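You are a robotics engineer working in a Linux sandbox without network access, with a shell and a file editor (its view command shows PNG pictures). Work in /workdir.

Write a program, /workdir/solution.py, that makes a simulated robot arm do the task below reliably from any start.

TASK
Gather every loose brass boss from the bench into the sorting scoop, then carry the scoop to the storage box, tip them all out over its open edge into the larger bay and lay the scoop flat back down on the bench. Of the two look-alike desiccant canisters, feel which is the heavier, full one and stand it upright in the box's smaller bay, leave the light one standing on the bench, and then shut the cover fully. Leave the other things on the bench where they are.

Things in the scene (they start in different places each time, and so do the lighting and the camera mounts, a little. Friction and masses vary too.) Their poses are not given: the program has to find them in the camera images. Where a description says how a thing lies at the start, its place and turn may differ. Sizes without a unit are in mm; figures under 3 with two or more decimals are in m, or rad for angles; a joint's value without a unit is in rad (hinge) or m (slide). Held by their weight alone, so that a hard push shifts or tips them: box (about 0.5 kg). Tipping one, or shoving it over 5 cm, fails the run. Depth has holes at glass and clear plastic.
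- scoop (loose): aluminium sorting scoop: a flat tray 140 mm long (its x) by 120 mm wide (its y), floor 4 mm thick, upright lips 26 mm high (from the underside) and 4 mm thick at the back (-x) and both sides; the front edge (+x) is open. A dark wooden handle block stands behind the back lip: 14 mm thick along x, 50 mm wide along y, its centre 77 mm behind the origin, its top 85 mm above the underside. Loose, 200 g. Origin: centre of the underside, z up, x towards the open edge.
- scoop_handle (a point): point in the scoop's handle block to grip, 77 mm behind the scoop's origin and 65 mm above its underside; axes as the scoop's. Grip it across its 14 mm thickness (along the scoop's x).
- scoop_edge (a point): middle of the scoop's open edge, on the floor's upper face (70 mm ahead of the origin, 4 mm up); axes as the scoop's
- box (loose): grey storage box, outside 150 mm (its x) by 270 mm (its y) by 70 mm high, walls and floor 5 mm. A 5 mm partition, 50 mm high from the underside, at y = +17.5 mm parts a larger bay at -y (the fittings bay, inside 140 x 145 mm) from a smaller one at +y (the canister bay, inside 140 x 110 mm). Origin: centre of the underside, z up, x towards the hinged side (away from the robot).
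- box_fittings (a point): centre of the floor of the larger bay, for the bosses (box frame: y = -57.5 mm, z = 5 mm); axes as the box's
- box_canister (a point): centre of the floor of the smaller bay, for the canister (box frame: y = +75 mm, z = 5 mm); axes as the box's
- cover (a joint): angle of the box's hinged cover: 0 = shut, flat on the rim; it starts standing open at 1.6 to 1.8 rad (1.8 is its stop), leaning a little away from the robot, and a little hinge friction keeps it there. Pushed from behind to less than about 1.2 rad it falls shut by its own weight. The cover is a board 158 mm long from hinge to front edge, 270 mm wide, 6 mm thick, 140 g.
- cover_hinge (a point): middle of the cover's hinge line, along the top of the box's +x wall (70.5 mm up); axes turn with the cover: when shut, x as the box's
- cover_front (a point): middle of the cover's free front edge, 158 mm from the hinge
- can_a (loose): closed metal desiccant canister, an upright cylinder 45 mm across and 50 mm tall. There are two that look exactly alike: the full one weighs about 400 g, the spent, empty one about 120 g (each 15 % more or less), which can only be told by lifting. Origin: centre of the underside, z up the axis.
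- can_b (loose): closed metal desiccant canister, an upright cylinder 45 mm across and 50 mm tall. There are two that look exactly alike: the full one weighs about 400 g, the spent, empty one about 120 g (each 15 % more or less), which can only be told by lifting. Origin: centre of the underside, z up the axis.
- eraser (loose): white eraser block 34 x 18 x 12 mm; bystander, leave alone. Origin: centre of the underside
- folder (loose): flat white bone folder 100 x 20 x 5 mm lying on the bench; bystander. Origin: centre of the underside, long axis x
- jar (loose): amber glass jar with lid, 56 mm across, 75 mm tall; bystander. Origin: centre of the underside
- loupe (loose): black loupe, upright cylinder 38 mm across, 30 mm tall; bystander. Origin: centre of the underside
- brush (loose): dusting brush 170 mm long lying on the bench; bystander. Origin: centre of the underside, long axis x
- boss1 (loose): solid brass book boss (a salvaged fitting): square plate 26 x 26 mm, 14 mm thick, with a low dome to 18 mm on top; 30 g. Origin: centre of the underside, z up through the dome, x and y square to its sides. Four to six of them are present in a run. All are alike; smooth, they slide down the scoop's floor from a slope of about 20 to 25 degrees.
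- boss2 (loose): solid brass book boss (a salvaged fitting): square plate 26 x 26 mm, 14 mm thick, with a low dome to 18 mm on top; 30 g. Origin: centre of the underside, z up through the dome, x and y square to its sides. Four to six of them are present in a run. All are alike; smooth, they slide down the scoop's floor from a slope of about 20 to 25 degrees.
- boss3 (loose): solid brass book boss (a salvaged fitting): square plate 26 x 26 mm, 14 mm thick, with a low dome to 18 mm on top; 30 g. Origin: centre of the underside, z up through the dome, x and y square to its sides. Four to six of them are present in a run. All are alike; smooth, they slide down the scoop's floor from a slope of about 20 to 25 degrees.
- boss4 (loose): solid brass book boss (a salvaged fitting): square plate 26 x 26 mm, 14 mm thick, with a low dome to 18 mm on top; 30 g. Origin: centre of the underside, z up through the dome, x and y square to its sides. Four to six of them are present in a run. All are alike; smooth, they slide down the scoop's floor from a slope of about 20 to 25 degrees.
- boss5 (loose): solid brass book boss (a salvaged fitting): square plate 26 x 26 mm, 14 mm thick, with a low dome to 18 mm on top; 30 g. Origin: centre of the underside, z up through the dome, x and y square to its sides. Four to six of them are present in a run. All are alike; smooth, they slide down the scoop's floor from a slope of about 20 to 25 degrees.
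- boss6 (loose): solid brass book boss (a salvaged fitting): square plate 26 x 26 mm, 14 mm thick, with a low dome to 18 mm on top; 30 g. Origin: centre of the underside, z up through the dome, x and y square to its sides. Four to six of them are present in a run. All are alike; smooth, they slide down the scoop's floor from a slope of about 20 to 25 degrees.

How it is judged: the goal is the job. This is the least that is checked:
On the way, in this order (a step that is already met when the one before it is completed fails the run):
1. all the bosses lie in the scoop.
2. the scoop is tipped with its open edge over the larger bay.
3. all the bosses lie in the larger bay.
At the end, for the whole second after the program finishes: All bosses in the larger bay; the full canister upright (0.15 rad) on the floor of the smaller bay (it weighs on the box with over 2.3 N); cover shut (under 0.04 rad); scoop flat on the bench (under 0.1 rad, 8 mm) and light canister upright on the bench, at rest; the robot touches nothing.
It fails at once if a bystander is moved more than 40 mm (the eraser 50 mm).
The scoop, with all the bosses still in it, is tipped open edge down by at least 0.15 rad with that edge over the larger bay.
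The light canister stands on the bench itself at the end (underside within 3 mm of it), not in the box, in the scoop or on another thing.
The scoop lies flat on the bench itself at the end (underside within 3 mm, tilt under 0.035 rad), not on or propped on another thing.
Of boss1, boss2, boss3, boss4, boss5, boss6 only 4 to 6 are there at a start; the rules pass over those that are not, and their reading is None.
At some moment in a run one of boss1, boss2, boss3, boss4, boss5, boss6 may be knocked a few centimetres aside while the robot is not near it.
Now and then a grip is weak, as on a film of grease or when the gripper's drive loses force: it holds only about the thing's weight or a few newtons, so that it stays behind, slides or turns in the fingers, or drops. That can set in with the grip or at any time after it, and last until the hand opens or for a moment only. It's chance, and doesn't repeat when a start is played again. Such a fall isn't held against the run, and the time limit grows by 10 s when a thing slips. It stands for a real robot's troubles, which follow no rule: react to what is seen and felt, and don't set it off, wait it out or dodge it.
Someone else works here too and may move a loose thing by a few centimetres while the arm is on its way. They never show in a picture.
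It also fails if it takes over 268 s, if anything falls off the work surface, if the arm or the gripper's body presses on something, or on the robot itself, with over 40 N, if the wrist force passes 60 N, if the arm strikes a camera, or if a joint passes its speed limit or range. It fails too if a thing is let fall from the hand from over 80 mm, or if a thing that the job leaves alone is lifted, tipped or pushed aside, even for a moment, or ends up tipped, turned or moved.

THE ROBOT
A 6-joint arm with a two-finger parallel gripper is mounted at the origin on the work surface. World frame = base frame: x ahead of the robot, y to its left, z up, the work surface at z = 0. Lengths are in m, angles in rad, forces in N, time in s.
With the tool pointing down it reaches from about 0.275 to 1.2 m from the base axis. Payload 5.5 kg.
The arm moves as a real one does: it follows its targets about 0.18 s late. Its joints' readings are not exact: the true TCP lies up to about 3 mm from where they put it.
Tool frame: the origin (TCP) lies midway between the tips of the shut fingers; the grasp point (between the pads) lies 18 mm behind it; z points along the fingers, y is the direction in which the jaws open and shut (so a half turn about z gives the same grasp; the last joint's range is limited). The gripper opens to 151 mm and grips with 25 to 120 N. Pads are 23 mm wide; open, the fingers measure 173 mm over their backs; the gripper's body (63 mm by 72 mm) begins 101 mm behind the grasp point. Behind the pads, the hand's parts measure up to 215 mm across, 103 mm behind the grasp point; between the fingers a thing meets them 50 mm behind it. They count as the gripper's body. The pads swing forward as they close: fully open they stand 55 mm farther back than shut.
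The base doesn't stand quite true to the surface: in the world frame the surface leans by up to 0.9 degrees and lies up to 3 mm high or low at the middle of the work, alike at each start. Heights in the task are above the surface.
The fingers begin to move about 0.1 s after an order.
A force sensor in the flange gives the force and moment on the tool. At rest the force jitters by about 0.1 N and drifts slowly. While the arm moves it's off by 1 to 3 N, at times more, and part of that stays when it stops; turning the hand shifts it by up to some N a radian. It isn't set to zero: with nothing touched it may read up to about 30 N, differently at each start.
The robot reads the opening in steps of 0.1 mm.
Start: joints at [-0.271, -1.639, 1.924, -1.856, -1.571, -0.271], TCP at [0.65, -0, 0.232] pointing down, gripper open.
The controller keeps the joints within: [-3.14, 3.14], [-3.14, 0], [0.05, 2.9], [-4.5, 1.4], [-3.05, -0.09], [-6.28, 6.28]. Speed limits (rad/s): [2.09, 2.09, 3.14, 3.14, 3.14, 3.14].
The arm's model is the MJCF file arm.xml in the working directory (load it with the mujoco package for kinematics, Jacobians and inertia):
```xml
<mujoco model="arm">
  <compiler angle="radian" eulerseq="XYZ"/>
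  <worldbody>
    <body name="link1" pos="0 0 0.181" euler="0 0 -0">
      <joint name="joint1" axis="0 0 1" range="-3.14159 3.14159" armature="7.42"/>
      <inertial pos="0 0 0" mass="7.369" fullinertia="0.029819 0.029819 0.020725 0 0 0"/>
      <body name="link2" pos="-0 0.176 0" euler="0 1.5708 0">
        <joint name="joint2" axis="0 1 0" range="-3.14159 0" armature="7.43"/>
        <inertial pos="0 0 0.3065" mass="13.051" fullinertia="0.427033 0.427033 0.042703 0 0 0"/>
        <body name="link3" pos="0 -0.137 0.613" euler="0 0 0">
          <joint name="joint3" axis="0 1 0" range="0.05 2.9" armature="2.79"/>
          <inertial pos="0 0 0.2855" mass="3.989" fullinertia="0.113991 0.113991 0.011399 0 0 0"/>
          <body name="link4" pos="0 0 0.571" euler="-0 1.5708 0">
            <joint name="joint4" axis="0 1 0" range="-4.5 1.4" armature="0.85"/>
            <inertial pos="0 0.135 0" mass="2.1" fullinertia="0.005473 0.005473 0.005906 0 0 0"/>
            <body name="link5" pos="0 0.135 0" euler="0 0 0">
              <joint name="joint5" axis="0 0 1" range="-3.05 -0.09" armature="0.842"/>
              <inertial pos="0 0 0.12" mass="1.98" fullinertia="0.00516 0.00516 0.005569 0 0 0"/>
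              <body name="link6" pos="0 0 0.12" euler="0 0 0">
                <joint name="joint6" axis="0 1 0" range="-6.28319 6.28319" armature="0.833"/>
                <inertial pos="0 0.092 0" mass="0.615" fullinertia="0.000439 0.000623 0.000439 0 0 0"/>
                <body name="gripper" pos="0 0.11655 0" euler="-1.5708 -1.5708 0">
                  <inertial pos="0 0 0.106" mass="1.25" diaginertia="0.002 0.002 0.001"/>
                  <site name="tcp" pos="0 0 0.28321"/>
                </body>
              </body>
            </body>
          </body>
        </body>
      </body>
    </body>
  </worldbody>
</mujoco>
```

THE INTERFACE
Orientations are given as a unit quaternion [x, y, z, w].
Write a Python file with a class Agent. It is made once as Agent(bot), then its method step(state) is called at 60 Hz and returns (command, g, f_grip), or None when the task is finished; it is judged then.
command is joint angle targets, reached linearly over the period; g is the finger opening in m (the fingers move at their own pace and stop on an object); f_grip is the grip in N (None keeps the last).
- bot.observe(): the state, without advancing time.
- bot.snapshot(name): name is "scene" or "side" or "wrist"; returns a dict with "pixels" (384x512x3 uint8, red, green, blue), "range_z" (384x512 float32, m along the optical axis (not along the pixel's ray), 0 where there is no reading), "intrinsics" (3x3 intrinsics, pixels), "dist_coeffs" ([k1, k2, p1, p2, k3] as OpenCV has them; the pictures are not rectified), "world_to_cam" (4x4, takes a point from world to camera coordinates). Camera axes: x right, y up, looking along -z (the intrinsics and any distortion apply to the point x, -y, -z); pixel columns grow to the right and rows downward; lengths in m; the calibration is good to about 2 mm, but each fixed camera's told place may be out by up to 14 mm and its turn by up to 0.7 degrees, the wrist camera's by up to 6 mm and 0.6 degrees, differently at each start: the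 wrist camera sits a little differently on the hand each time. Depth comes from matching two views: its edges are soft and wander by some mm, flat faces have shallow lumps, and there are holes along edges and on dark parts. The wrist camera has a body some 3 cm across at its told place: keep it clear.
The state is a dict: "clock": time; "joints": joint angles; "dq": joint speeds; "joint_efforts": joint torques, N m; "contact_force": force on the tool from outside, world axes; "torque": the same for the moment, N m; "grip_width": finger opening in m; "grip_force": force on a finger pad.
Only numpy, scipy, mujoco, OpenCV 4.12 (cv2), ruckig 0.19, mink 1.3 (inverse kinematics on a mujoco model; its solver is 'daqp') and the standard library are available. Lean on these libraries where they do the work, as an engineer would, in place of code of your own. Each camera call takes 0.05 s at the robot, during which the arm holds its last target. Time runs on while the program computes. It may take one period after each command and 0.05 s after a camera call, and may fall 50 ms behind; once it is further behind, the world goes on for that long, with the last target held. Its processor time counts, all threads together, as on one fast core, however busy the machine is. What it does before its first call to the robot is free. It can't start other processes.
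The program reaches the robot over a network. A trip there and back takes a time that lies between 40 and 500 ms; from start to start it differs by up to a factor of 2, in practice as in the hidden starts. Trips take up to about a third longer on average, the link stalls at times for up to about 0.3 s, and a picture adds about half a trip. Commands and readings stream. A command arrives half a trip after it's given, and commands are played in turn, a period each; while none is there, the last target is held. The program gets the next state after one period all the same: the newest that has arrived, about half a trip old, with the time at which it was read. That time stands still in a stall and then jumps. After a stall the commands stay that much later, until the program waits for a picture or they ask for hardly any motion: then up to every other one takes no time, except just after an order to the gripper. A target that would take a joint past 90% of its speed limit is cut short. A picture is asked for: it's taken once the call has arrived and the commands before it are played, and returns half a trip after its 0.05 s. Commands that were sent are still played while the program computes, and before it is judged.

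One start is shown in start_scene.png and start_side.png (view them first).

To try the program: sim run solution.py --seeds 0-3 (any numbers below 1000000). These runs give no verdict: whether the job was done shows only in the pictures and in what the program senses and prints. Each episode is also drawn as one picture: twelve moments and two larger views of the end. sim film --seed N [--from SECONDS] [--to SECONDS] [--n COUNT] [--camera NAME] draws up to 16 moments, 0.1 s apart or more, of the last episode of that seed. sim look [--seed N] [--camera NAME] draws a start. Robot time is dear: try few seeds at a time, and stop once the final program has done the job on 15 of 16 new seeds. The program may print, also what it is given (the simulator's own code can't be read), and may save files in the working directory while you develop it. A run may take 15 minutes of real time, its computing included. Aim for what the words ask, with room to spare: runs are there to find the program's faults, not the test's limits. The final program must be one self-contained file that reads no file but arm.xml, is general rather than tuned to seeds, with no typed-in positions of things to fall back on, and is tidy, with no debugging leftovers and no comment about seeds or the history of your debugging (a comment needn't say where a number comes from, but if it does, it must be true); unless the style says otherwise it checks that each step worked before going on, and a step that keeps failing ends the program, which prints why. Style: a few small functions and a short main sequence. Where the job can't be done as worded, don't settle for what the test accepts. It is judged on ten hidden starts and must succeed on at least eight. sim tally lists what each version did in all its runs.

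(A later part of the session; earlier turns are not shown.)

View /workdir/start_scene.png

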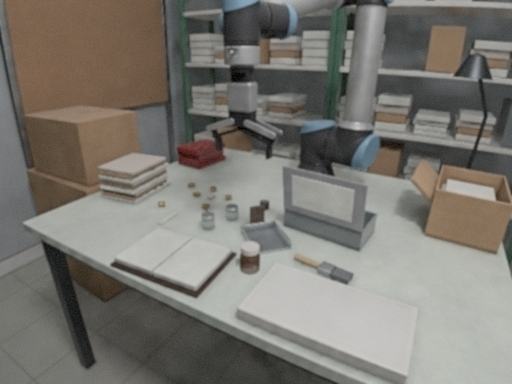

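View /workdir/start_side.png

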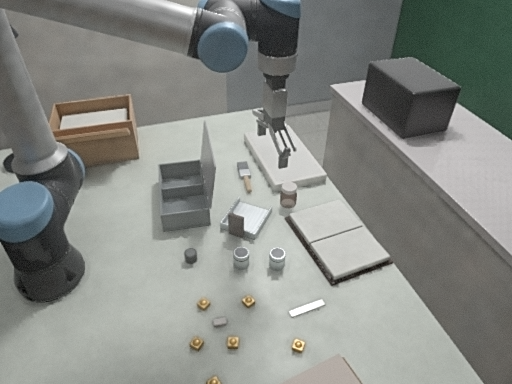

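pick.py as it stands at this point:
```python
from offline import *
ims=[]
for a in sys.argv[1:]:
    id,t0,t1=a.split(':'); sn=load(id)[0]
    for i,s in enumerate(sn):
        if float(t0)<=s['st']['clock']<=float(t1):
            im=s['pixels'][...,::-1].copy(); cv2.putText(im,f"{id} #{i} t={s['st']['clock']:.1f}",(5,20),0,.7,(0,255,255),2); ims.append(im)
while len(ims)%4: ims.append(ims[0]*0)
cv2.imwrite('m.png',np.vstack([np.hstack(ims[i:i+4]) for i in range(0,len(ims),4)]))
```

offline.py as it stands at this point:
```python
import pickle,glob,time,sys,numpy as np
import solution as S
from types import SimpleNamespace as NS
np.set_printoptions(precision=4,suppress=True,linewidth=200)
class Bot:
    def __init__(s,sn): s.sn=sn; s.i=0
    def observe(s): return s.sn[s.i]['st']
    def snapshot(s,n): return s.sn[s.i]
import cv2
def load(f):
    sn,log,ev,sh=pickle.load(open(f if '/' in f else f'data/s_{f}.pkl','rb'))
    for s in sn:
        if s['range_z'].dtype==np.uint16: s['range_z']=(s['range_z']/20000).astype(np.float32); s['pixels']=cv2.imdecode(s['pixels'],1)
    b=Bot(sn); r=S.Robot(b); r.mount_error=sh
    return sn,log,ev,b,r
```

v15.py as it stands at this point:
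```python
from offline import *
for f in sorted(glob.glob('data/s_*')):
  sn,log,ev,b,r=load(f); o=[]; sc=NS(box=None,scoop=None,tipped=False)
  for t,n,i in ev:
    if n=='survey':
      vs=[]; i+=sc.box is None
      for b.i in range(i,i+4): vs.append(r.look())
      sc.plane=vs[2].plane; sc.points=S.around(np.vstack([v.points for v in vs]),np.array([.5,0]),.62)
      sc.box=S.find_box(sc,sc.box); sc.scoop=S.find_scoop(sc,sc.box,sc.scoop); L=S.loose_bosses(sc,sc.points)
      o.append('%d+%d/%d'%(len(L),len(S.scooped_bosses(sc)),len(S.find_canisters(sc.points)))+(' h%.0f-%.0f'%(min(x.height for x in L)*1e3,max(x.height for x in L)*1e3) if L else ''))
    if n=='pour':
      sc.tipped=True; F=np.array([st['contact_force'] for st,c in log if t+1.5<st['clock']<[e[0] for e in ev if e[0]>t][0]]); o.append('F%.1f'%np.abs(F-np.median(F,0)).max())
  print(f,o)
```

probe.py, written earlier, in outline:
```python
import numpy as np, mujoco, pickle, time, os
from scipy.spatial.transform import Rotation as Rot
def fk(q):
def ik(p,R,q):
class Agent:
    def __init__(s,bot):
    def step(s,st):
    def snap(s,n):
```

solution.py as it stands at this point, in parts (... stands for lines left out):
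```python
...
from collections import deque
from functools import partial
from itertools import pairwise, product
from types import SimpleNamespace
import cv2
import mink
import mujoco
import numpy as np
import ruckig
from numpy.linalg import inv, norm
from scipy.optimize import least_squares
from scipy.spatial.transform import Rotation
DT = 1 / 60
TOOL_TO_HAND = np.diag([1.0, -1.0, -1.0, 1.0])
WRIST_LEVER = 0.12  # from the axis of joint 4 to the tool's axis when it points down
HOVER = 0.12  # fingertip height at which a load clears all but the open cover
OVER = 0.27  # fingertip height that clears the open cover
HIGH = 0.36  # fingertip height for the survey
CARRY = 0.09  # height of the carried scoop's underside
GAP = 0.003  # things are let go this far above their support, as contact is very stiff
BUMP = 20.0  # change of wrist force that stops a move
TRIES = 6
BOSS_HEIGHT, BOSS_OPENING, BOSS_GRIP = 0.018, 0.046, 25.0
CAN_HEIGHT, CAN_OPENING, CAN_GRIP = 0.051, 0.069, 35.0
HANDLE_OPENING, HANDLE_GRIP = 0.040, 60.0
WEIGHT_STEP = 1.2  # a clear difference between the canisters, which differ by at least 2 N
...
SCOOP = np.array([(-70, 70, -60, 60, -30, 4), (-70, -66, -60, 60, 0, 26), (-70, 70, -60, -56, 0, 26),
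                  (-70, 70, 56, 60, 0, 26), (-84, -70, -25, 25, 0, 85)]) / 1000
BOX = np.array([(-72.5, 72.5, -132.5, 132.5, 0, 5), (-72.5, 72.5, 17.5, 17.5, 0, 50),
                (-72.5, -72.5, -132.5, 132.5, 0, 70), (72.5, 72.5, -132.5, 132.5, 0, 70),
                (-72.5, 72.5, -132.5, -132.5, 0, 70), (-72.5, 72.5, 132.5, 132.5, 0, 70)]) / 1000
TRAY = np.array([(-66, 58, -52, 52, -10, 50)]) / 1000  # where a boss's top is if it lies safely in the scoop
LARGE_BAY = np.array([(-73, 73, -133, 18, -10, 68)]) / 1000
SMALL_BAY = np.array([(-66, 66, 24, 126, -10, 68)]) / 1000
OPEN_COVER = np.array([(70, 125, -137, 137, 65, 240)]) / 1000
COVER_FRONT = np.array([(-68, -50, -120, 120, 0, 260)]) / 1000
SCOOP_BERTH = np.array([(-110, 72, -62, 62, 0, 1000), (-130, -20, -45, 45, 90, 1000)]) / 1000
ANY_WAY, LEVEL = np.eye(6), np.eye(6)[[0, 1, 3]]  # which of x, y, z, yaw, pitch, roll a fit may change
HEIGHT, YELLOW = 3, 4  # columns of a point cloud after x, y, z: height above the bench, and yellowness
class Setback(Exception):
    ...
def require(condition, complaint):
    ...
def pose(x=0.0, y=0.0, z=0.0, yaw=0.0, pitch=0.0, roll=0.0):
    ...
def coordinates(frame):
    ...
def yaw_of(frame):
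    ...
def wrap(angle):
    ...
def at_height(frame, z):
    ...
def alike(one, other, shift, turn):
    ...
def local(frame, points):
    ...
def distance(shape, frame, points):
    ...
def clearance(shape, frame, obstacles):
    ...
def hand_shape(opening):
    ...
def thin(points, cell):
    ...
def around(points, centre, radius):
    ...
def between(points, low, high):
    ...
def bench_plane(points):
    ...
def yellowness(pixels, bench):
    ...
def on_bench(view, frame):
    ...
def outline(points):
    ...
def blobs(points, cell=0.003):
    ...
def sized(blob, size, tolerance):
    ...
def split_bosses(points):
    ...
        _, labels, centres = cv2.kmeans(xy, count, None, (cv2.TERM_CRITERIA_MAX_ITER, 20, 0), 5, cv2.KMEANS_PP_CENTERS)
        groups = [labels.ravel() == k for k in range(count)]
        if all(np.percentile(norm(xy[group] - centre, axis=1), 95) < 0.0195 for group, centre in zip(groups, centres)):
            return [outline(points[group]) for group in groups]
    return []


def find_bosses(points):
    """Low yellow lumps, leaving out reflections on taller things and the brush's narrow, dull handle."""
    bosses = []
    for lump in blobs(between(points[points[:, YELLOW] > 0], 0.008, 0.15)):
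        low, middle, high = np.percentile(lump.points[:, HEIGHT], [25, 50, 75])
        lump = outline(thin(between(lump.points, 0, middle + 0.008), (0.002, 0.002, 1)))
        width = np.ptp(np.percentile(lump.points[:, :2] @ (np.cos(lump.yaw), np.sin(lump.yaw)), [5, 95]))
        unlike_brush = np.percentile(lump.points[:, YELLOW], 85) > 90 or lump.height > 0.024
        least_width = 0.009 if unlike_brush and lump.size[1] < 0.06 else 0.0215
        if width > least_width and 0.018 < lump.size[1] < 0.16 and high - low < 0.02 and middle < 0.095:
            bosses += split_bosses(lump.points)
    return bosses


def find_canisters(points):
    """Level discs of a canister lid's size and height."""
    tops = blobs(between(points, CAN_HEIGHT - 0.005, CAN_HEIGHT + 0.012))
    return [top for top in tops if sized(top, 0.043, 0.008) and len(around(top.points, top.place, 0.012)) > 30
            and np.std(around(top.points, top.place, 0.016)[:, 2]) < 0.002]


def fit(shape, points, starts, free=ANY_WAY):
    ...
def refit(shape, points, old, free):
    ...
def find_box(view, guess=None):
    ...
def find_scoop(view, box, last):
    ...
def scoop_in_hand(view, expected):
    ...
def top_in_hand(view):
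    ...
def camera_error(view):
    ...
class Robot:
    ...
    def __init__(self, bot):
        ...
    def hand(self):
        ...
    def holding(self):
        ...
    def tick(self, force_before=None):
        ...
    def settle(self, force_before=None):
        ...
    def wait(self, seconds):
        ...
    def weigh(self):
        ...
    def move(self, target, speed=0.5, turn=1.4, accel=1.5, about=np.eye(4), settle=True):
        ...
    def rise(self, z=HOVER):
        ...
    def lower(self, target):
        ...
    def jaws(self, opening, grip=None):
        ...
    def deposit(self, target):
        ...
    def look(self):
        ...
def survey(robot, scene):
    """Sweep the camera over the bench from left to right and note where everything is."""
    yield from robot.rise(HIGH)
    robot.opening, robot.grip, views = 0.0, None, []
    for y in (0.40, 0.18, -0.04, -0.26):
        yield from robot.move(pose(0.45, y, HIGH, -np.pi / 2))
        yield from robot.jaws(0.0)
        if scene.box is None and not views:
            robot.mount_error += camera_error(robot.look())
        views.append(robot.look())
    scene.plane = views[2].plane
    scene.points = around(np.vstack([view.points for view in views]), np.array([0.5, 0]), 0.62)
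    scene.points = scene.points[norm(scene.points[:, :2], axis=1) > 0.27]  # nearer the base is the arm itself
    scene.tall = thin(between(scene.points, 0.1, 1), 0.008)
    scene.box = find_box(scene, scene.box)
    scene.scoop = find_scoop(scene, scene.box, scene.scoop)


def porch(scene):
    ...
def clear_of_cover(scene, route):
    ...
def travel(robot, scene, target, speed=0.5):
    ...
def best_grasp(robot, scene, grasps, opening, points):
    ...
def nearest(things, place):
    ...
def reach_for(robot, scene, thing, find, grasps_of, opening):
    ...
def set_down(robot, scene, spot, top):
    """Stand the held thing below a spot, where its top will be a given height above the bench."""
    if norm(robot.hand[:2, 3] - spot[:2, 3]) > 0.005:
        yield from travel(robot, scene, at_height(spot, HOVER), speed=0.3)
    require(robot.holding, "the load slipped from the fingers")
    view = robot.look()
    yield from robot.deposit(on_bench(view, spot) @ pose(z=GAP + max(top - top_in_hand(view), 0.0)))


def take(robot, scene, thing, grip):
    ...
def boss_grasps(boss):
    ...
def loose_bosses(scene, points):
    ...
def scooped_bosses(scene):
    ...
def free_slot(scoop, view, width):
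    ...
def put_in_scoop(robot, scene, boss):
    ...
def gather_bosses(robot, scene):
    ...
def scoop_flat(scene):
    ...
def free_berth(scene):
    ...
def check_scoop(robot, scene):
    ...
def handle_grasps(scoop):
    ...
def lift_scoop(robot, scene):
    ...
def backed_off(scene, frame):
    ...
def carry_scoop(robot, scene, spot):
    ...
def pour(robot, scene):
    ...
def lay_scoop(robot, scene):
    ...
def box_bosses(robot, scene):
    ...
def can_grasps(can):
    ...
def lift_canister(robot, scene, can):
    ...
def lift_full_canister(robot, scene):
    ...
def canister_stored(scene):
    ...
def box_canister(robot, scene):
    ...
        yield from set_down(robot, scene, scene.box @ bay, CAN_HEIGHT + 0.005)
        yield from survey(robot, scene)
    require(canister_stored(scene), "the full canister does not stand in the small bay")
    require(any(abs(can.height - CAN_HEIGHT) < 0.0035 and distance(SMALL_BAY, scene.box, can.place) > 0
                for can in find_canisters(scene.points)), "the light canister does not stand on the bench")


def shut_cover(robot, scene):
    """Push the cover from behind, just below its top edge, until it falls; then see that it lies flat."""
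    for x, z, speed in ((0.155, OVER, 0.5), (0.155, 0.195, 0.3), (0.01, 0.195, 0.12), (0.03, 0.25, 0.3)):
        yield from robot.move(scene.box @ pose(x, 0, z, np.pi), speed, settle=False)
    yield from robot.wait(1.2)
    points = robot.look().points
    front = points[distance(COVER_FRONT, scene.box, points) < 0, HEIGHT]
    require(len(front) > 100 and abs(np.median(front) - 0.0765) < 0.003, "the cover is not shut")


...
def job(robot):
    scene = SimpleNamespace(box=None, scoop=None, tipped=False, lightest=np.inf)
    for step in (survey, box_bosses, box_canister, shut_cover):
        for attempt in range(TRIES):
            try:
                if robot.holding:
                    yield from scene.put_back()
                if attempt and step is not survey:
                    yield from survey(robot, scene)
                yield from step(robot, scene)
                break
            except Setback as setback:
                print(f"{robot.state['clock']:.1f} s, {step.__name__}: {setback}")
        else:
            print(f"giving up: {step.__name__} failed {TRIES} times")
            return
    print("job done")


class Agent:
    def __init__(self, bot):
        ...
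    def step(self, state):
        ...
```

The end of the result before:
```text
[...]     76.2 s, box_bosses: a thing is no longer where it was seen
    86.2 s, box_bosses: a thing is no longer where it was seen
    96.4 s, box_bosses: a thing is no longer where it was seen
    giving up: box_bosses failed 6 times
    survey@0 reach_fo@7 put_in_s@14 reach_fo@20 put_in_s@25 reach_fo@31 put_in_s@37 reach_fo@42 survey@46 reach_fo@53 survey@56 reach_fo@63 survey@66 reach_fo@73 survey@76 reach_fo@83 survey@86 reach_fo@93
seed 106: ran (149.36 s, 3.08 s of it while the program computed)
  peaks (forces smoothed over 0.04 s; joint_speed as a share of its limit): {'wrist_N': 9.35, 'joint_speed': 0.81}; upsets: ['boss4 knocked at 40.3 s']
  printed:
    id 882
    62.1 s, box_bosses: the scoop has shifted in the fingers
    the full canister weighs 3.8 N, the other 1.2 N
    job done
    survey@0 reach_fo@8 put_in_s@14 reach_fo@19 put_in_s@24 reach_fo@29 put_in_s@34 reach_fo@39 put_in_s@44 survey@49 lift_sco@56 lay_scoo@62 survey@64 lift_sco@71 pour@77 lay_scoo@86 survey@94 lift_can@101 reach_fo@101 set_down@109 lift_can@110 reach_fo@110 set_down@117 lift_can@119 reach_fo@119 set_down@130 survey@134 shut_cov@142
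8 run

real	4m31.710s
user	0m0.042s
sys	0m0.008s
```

```bash
cd /workdir; python pick.py 3169:43:57; cat > v18.py <<'E'
from offline import *
sn,log,ev,b,r=load('3169')
for b.i,s in enumerate(sn):
  if 43<s['st']['clock']<57:
    P=r.look().points; print(b.i,s['st']['clock'])
    for l in S.blobs(S.between(P[P[:,4]>0],.008,.15)):
        if l.size[1]<.1 and l.place[1]<.1: print('   ',l.place,l.size,len(l.points),np.percentile(l.points[:,3],[25,50,75,97]),np.percentile(l.points[:,4],[50,85]),len(S.find_bosses(l.points)))
E
python v18.py
```

View /workdir/m.png

```text
17 46.0083
18 48.425
19 49.9833
    [ 0.4412 -0.0209  0.0198] [0.0285 0.0287] 277 [0.0146 0.0177 0.0194 0.0223] [ 89.  128.6] 1
    [ 0.4913 -0.0216  0.0205] [0.0294 0.0563] 510 [0.0153 0.0182 0.0199 0.0223] [ 97.   132.65] 2
20 51.45
    [ 0.4103 -0.116   0.0146] [0.0248 0.0265] 185 [0.0119 0.0136 0.0151 0.017 ] [ 93. 132.] 1
    [ 0.4362 -0.0233  0.0188] [0.0288 0.0338] 191 [0.0145 0.0173 0.019  0.0221] [ 88.  128.5] 1
    [ 0.4881 -0.0235  0.02  ] [0.0278 0.0604] 383 [0.0146 0.0176 0.0198 0.0227] [ 91. 134.] 2
21 52.8833
    [ 0.4075 -0.1155  0.015 ] [0.0227 0.0235] 113 [0.0121 0.0145 0.0159 0.0184] [ 96. 123.] 1
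    [ 0.4808 -0.007   0.0175] [0.0129 0.0329] 46 [0.0123 0.0166 0.0184 0.0213] [ 84.   122.75] 1
22 56.15
```

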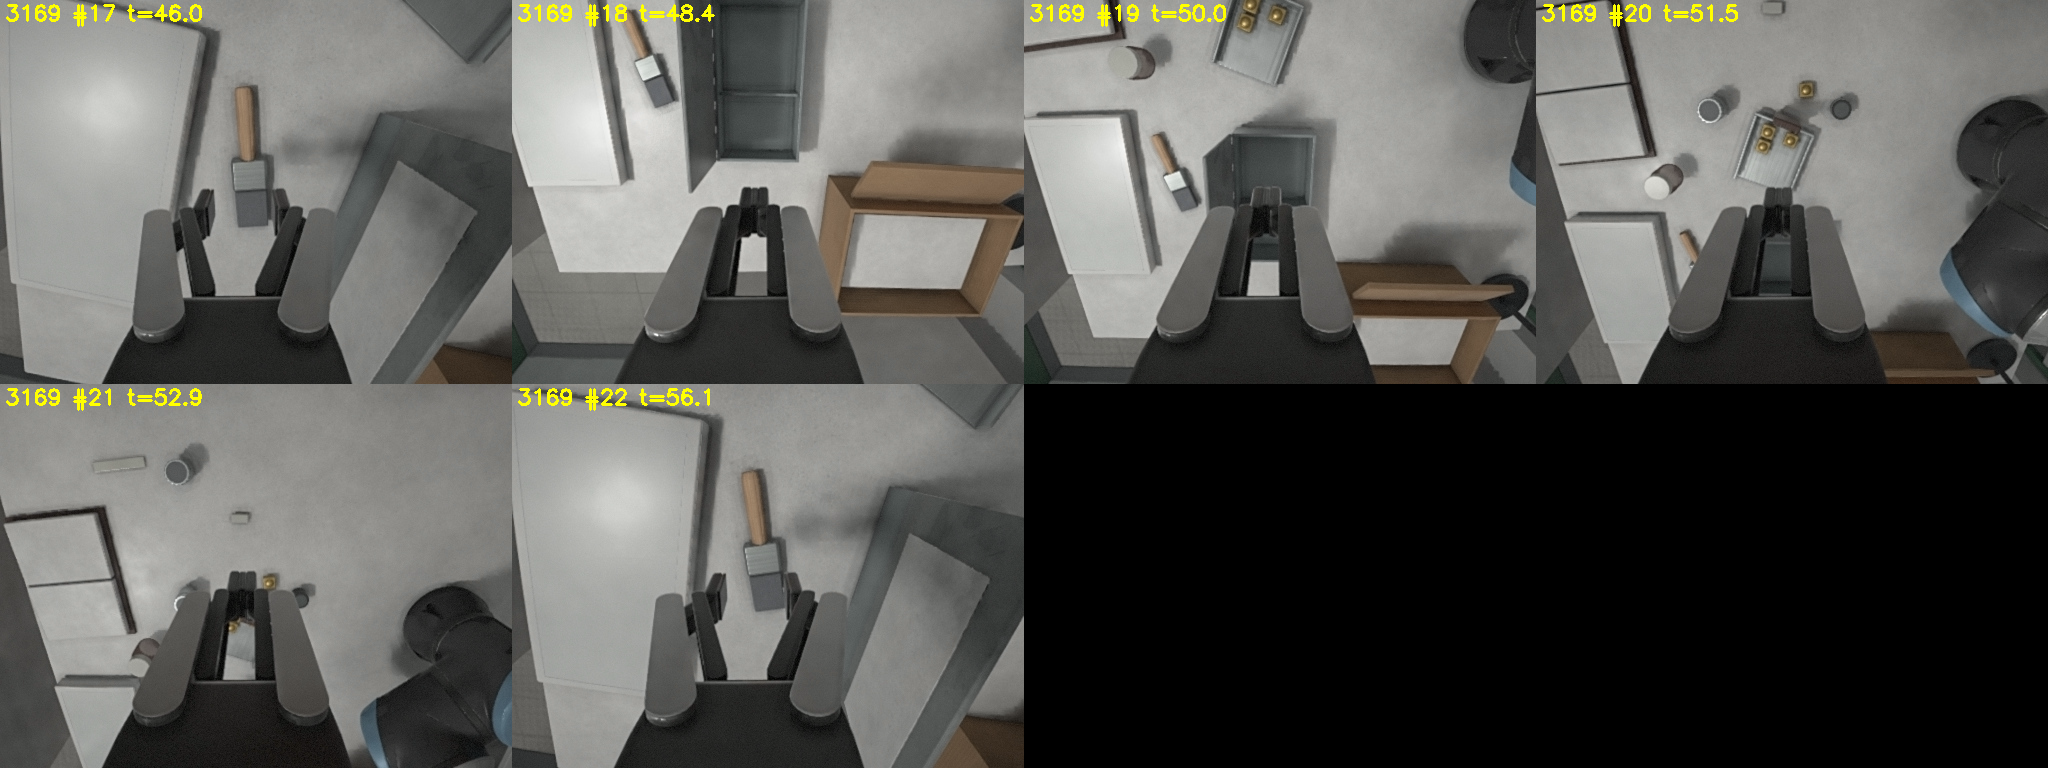

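```bash
cd /workdir; cat > v19.py <<'E'
from offline import *
for f in sorted(glob.glob('data/s_*')):
  sn,log,ev,b,r=load(f); rows={'brush':[],'row':[],'one':[]}; first=1
  for t,n,i in ev:
    if n=='survey':
      vs=[]; i+=first; first=0
      for b.i in range(i,i+4): vs.append(r.look())
      P=S.around(np.vstack([v.points for v in vs]),np.array([.5,0]),.62); P=P[np.hypot(P[:,0],P[:,1])>.27]
      sc=NS(plane=vs[2].plane,points=P); box=S.find_box(sc); P=P[S.distance(S.LARGE_BAY,box,P)>0]
      for l in S.blobs(S.between(P[P[:,4]>0],.008,.15)):
        if l.height>.04 or l.size[1]>.16 or l.size[0]<.01 or l.place[0]>.72: continue
        ac=l.points[:,:2]@(np.cos(l.yaw),np.sin(l.yaw)); k='brush' if l.place[1]>.13 else 'row' if l.size[1]>.045 else 'one'
        rows[k].append([np.ptp(np.percentile(ac,[15,85]))*1e3,np.percentile(l.points[:,4],85),np.ptp(np.percentile(l.points[:,4],[10,90])),l.size[1]*1e3])
  np.set_printoptions(precision=1); print(f,*[f'{k} {np.min(v,0)} {np.max(v,0)}' for k,v in rows.items() if v],sep='\n   ')
E
python v19.py
```

```text
data/s_1675.pkl
   brush [11.4 69.  22.  81.2] [11.9 69.  23.  82.8]
   row [ 18.7 112.   60.   59.9] [ 18.7 112.   60.   59.9]
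   one [ 16.8 109.9  52.3  27. ] [ 20.1 118.   62.   29.9]
data/s_1709.pkl
   brush [11.4 67.  21.  80.7] [12.1 67.  22.  82.4]
   row [ 17.6 109.   54.7  89.6] [ 18.5 111.   58.   90. ]
   one [15.8 98.  44.  26.6] [ 17.8 111.   58.   29.4]
data/s_3169.pkl
   brush [12.7 80.  27.6 82.1] [13.3 81.  31.  82.6]
   row [ 18.6 131.   76.   61.2] [ 18.9 134.   76.2  63.2]
   one [ 11.5 128.   61.   26.3] [ 19.4 131.   75.3  39.1]
data/s_3827.pkl
   brush [11.5 74.  27.  82.1] [12.3 74.5 28.  84.4]
   row [ 17.8 125.   72.   96.3] [ 18.2 129.   73.   97.6]
   one [ 16.5 123.   61.2  25.4] [ 17.5 133.   75.1  27.6]
data/s_7898.pkl
   brush [11.6 73.  22.  81.9] [12.  73.  23.  82.6]
   row [ 17.8 133.   82.   93.4] [ 17.8 133.   82.   93.4]
   one [ 15.3 125.   71.   27. ] [ 18.6 139.2  83.   38.1]
data/s_8512.pkl
   brush [12.9 64.  14.  55.5] [13.4 67.  17.  66.3]
   row [ 19.  124.7  69.8  62. ] [ 19.9 128.   73.   90.8]
   one [ 16.2 132.9  62.3  25.3] [ 18.  136.8  80.2  30.1]
data/s_882.pkl
   brush [ 6.6 73.  23.  56.2] [15.3 75.  30.2 78.6]
   row [ 16.1 112.   67.   58.3] [ 17.6 125.   82.2  64.6]
   one [ 15.8 104.   54.6  25.7] [ 17.1 117.   62.2  27.4]
data/s_9363.pkl
   brush [ 9.1 60.  13.  74.8] [ 9.6 62.  14.  77.9]
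   row [ 18.2 107.   60.   60. ] [ 19.  107.9  61.4  60.7]
   one [ 15.4 104.   47.5  26.4] [ 17.2 109.   58.4  29.2]
```

```bash
cd /workdir; python - <<'E'
s=open('solution.py').read()
i=s.index("def find_bosses"); j=s.index("def find_canisters")
s=s[:i]+'''def looks_brass(lump):
    """Tell bosses from the brush's wooden handle, which is narrow, low, dull and even in colour."""
    pale, vivid = np.percentile(lump.points[:, YELLOW], [10, 90])
    width = np.ptp(np.percentile(lump.points[:, :2] @ (np.cos(lump.yaw), np.sin(lump.yaw)), [15, 85]))
    shiny, wide = vivid > 92 or vivid - pale > 36, width > 0.0148
    return shiny and wide if lump.size[1] > 0.045 else shiny or wide or lump.height > 0.024


def find_bosses(points):
    """Low brass lumps, less their reflections on taller things."""
    bosses = []
    for lump in blobs(between(points[points[:, YELLOW] > 0], 0.008, 0.15)):
        low, middle, high = np.percentile(lump.points[:, HEIGHT], [25, 50, 75])
        lump = outline(between(lump.points, 0, middle + 0.008))
        squat = high - low < 0.02 and middle < 0.095
        if squat and lump.size[0] > 0.012 and 0.02 < lump.size[1] < 0.16 and looks_brass(lump):
            bosses += split_bosses(thin(lump.points, (0.002, 0.002, 1)))
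    return bosses


'''+s[j:]
open('solution.py','w').write(s)
E
python v15.py; python mkdev.py; time sim run dev.py --seeds 1,105,107,108 | grep -v picture
```

```text
data/s_1675.pkl ['4+0/2 h17-18', '0+4/2', 'F2.6', '0+0/2', '0+0/2']
data/s_1709.pkl ['6+0/2 h18-19', '0+6/2', 'F2.3', '0+0/2', '0+0/2']
data/s_3169.pkl ['4+0/2 h18-19', '1+3/2 h17-17', '1+3/2 h17-17', '1+3/2 h17-17', '1+3/2 h17-17', '1+3/2 h18-18']
data/s_3827.pkl ['6+0/2 h17-19', '0+6/2', 'F3.4', '0+0/2', '0+0/2']
data/s_7898.pkl ['5+0/2 h17-18', '2+3/2 h18-19', '0+5/2', 'F2.6', '0+0/2', '0+0/2']
data/s_8512.pkl ['5+0/2 h17-18', '0+5/2', 'F5.0', '0+0/2', '0+0/2']
data/s_882.pkl ['4+0/2 h18-18', '0+4/2', '0+4/2', 'F4.3', '0+0/2', '0+0/2']
data/s_9363.pkl ['4+0/2 h17-18', '0+4/2', 'F3.1', '0+0/2', '0+0/2']
seed 1: ran (130.37 s, 2.61 s of it while the program computed)
  peaks (forces smoothed over 0.04 s; joint_speed as a share of its limit): {'wrist_N': 10.38, 'joint_speed': 0.7}; upsets: ['boss5 knocked at 41.2 s']
  printed:
    id 1252
    the full canister weighs 3.6 N, the other 1.3 N
    job done
    survey@0 reach_fo@7 put_in_s@13 reach_fo@18 put_in_s@24 reach_fo@29 put_in_s@34 reach_fo@39 put_in_s@45 survey@50 lift_sco@57 pour@64 lay_scoo@72 survey@78 lift_can@85 reach_fo@85 set_down@93 lift_can@94 reach_fo@94 set_down@101 lift_can@102 reach_fo@102 set_down@113 survey@115 shut_cov@123
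seed 105: ran (127.19 s, 2.55 s of it while the program computed)
  peaks (forces smoothed over 0.04 s; joint_speed as a share of its limit): {'wrist_N': 11.17, 'joint_speed': 0.77}; upsets: ['boss1 was moved 29 mm at 9.3 s', 'boss4 knocked at 26.2 s']
  printed:
    id 3169
    the full canister weighs 3.8 N, the other 1.1 N
    job done
    survey@0 reach_fo@7 put_in_s@14 reach_fo@20 put_in_s@25 reach_fo@31 put_in_s@37 reach_fo@42 put_in_s@47 survey@52 lift_sco@59 pour@66 lay_scoo@74 survey@79 lift_can@87 reach_fo@87 set_down@94 lift_can@96 reach_fo@96 set_down@107 survey@112 shut_cov@120
seed 107: ran (128.46 s, 2.58 s of it while the program computed)
  peaks (forces smoothed over 0.04 s; joint_speed as a share of its limit): {'wrist_N': 10.49, 'joint_speed': 0.75}; upsets: ['boss2 knocked at 44.5 s']
  printed:
    id 1118
    the full canister weighs 3.4 N, the other 1.2 N
    job done
    survey@0 reach_fo@7 put_in_s@13 reach_fo@18 put_in_s@24 reach_fo@28 put_in_s@34 reach_fo@38 put_in_s@44 survey@48 lift_sco@55 pour@62 lay_scoo@72 survey@80 lift_can@88 reach_fo@88 set_down@95 lift_can@97 reach_fo@97 set_down@109 survey@113 shut_cov@121
seed 108: ran (156.77 s, 3.02 s of it while the program computed)
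  peaks (forces smoothed over 0.04 s; joint_speed as a share of its limit): {'wrist_N': 8.38, 'joint_speed': 0.77}; upsets: ['boss1 was moved 27 mm at 9.3 s', 'boss3 knocked at 51.0 s']
  printed:
    id 7303
    15.6 s, box_bosses: a boss slipped from the fingers
    the full canister weighs 3.7 N, the other 1.2 N
    job done
    survey@0 reach_fo@7 put_in_s@13 survey@16 reach_fo@23 put_in_s@29 reach_fo@33 put_in_s@39 reach_fo@44 put_in_s@49 reach_fo@54 put_in_s@59 reach_fo@64 put_in_s@71 survey@75 lift_sco@83 pour@89 lay_scoo@97 survey@103 lift_can@110 reach_fo@110 set_down@118 lift_can@119 reach_fo@119 set_down@127 lift_can@128 reach_fo@128 set_down@139 survey@142 shut_cov@149
4 run

real	2m19.958s
user	0m0.025s
sys	0m0.013s
```

```bash
cd /workdir; cat > v20.py <<'E'
from offline import *
from probe import fk
ims=[]
for f in sorted(glob.glob('data/s_*')):
  sn,log,ev,b,r=load(f)
  if ev[-1][1]!='shut_cover': continue
  t0,t1=ev[-3][0],ev[-2][0]; zmax=max(fk(st['joints'])[0][2] for st,c in log if t0-4<st['clock']<t1)
  out=[]
  for i in (2,ev[-2][2]):
    vs=[]
    for b.i in range(i,i+4): vs.append(r.look())
    P=S.around(np.vstack([v.points for v in vs]),np.array([.5,0]),.62); sc=NS(plane=vs[2].plane,points=P); box=S.find_box(sc); scoop=S.find_scoop(sc,box,None)
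    Q=P[(P[:,0]>.28)&(P[:,0]<.72)&(abs(P[:,1])<.49)]
    out.append((box,scoop,sc,[x for x in S.blobs(S.between(Q,.0035,.08)) if len(x.points)>120 and x.size[1]<.2 and S.distance(S.SCOOP,scoop,x.place)>.01 and S.distance(S.BOX,box,x.place)>.02 and np.mean(x.points[:,4]>0)<.6 and abs(x.height-.052)>.004]))
  moved=[round(1e3*min(np.linalg.norm(np.median(x.points[:,:2],0)-np.median(y.points[:,:2],0)) for y in out[1][3]),1) for x in out[0][3]]
  box,scoop,sc,_=out[1]
  print(f,'zmax %.2f'%zmax,'box moved %.1f'%(1e3*np.linalg.norm((out[0][0]-box)[:2,3])),'others',[float(m) for m in moved],'scoop',S.coordinates(S.inv(S.on_bench(sc,scoop))@scoop)[[2,4,5]])
  s=max(sn[ev[-2][2]:ev[-2][2]+1],key=lambda s:1); ims.append(cv2.resize(s['pixels'][:200,130:350,::-1],None,fx=2,fy=2))
while len(ims)%4: ims.append(ims[0]*0)
cv2.imwrite('m.png',np.vstack([np.hstack(ims[i:i+4]) for i in range(0,len(ims),4)]))
E
python v20.py
```

View /workdir/m.png

```text
data/s_1118.pkl zmax 0.27 box moved 0.2 others [1.8, 1.4, 1.2, 0.2, 0.2, 2.0] scoop [ 0.0008  0.0089 -0.0057]
data/s_1252.pkl zmax 0.12 box moved 0.1 others [0.5, 1.8, 0.1, 4.5, 0.4, 0.3] scoop [ 0.0006 -0.0015  0.0027]
data/s_1675.pkl zmax 0.12 box moved 0.2 others [2.0, 2.1, 0.3, 0.9, 0.7, 2.0] scoop [-0.0002  0.0039 -0.0084]
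data/s_1709.pkl zmax 0.12 box moved 0.6 others [1.4, 2.1, 1.1, 0.7, 0.5, 0.5, 5.6] scoop [-0.0001  0.0025  0.0007]
data/s_3169.pkl zmax 0.27 box moved 0.3 others [0.1, 1.2, 0.3, 0.2, 2.9, 0.1, 0.5] scoop [ 0.0006 -0.001  -0.0111]
data/s_3827.pkl zmax 0.27 box moved 0.3 others [0.4, 0.5, 1.4, 1.3, 0.2, 0.4] scoop [ 0.0005 -0.0054  0.0095]
data/s_7303.pkl zmax 0.12 box moved 0.2 others [1.4, 2.1, 0.2, 3.4, 0.4, 0.6, 2.8] scoop [ 0.0007  0.0014 -0.0066]
data/s_7898.pkl zmax 0.12 box moved 0.2 others [2.4, 4.9, 0.6, 3.3, 1.0, 0.1, 1.0] scoop [-0.     -0.0062  0.0033]
data/s_8512.pkl zmax 0.12 box moved 0.4 others [0.5, 2.1, 0.8, 2.7, 3.8] scoop [0.0003 0.0045 0.0015]
data/s_882.pkl zmax 0.27 box moved 0.2 others [0.9, 0.3, 148.5, 4.5, 0.6, 0.4] scoop [ 0.0002  0.0017 -0.0098]
data/s_9363.pkl zmax 0.12 box moved 0.8 others [4.3, 0.0, 4.0, 0.3, 1.5] scoop [ 0.0011 -0.0066  0.0153]
```

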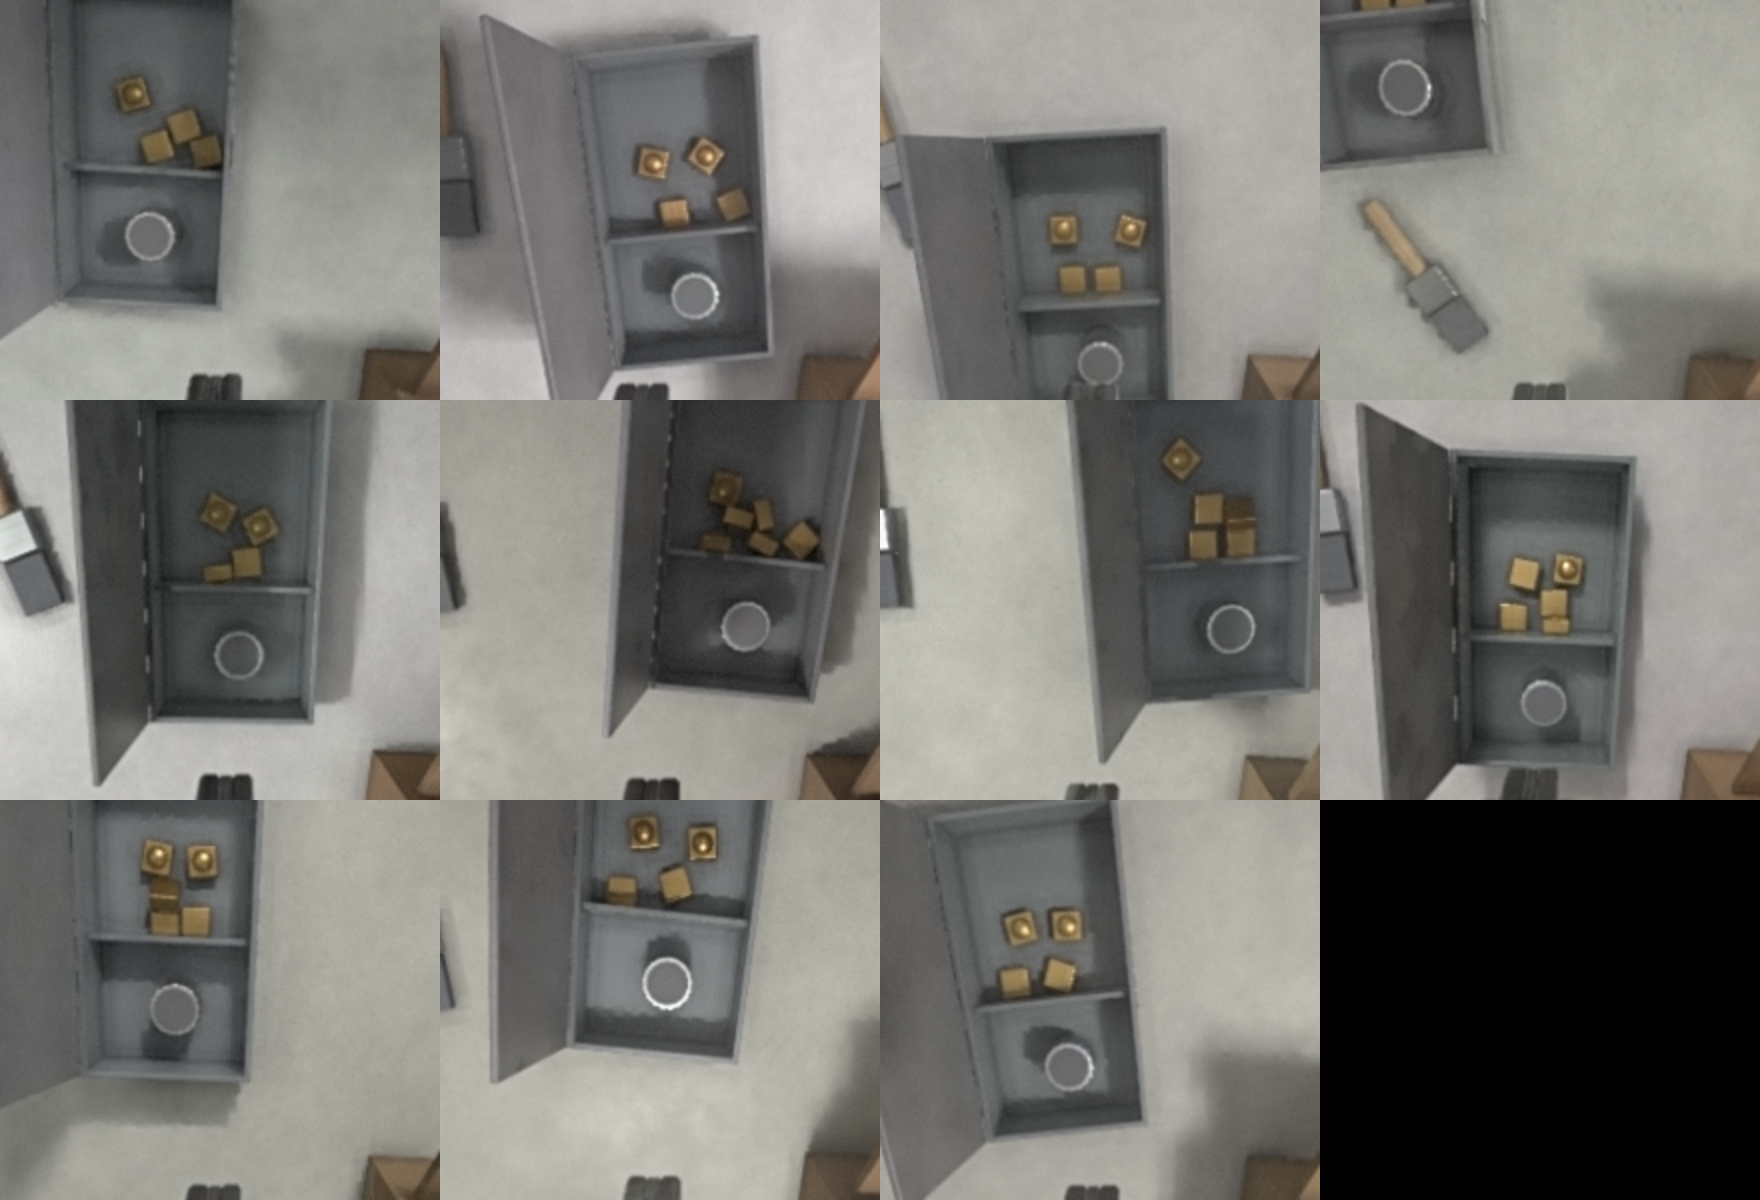

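```bash
cd /workdir; python - <<'E'
s=open('solution.py').read()
def rep(a,b):
    global s
    assert s.count(a)==1,(a,s.count(a)); s=s.replace(a,b)
rep("spot[:2, 3]) > 0.005:","spot[:2, 3]) > 0.05:")
rep("(0.40, 0.18, -0.04, -0.26)","(0.46, 0.22, -0.02, -0.26)")
open('solution.py','w').write(s)
E
python pick.py 882:0.5:8 882:135:142.5
```

View /workdir/m.png

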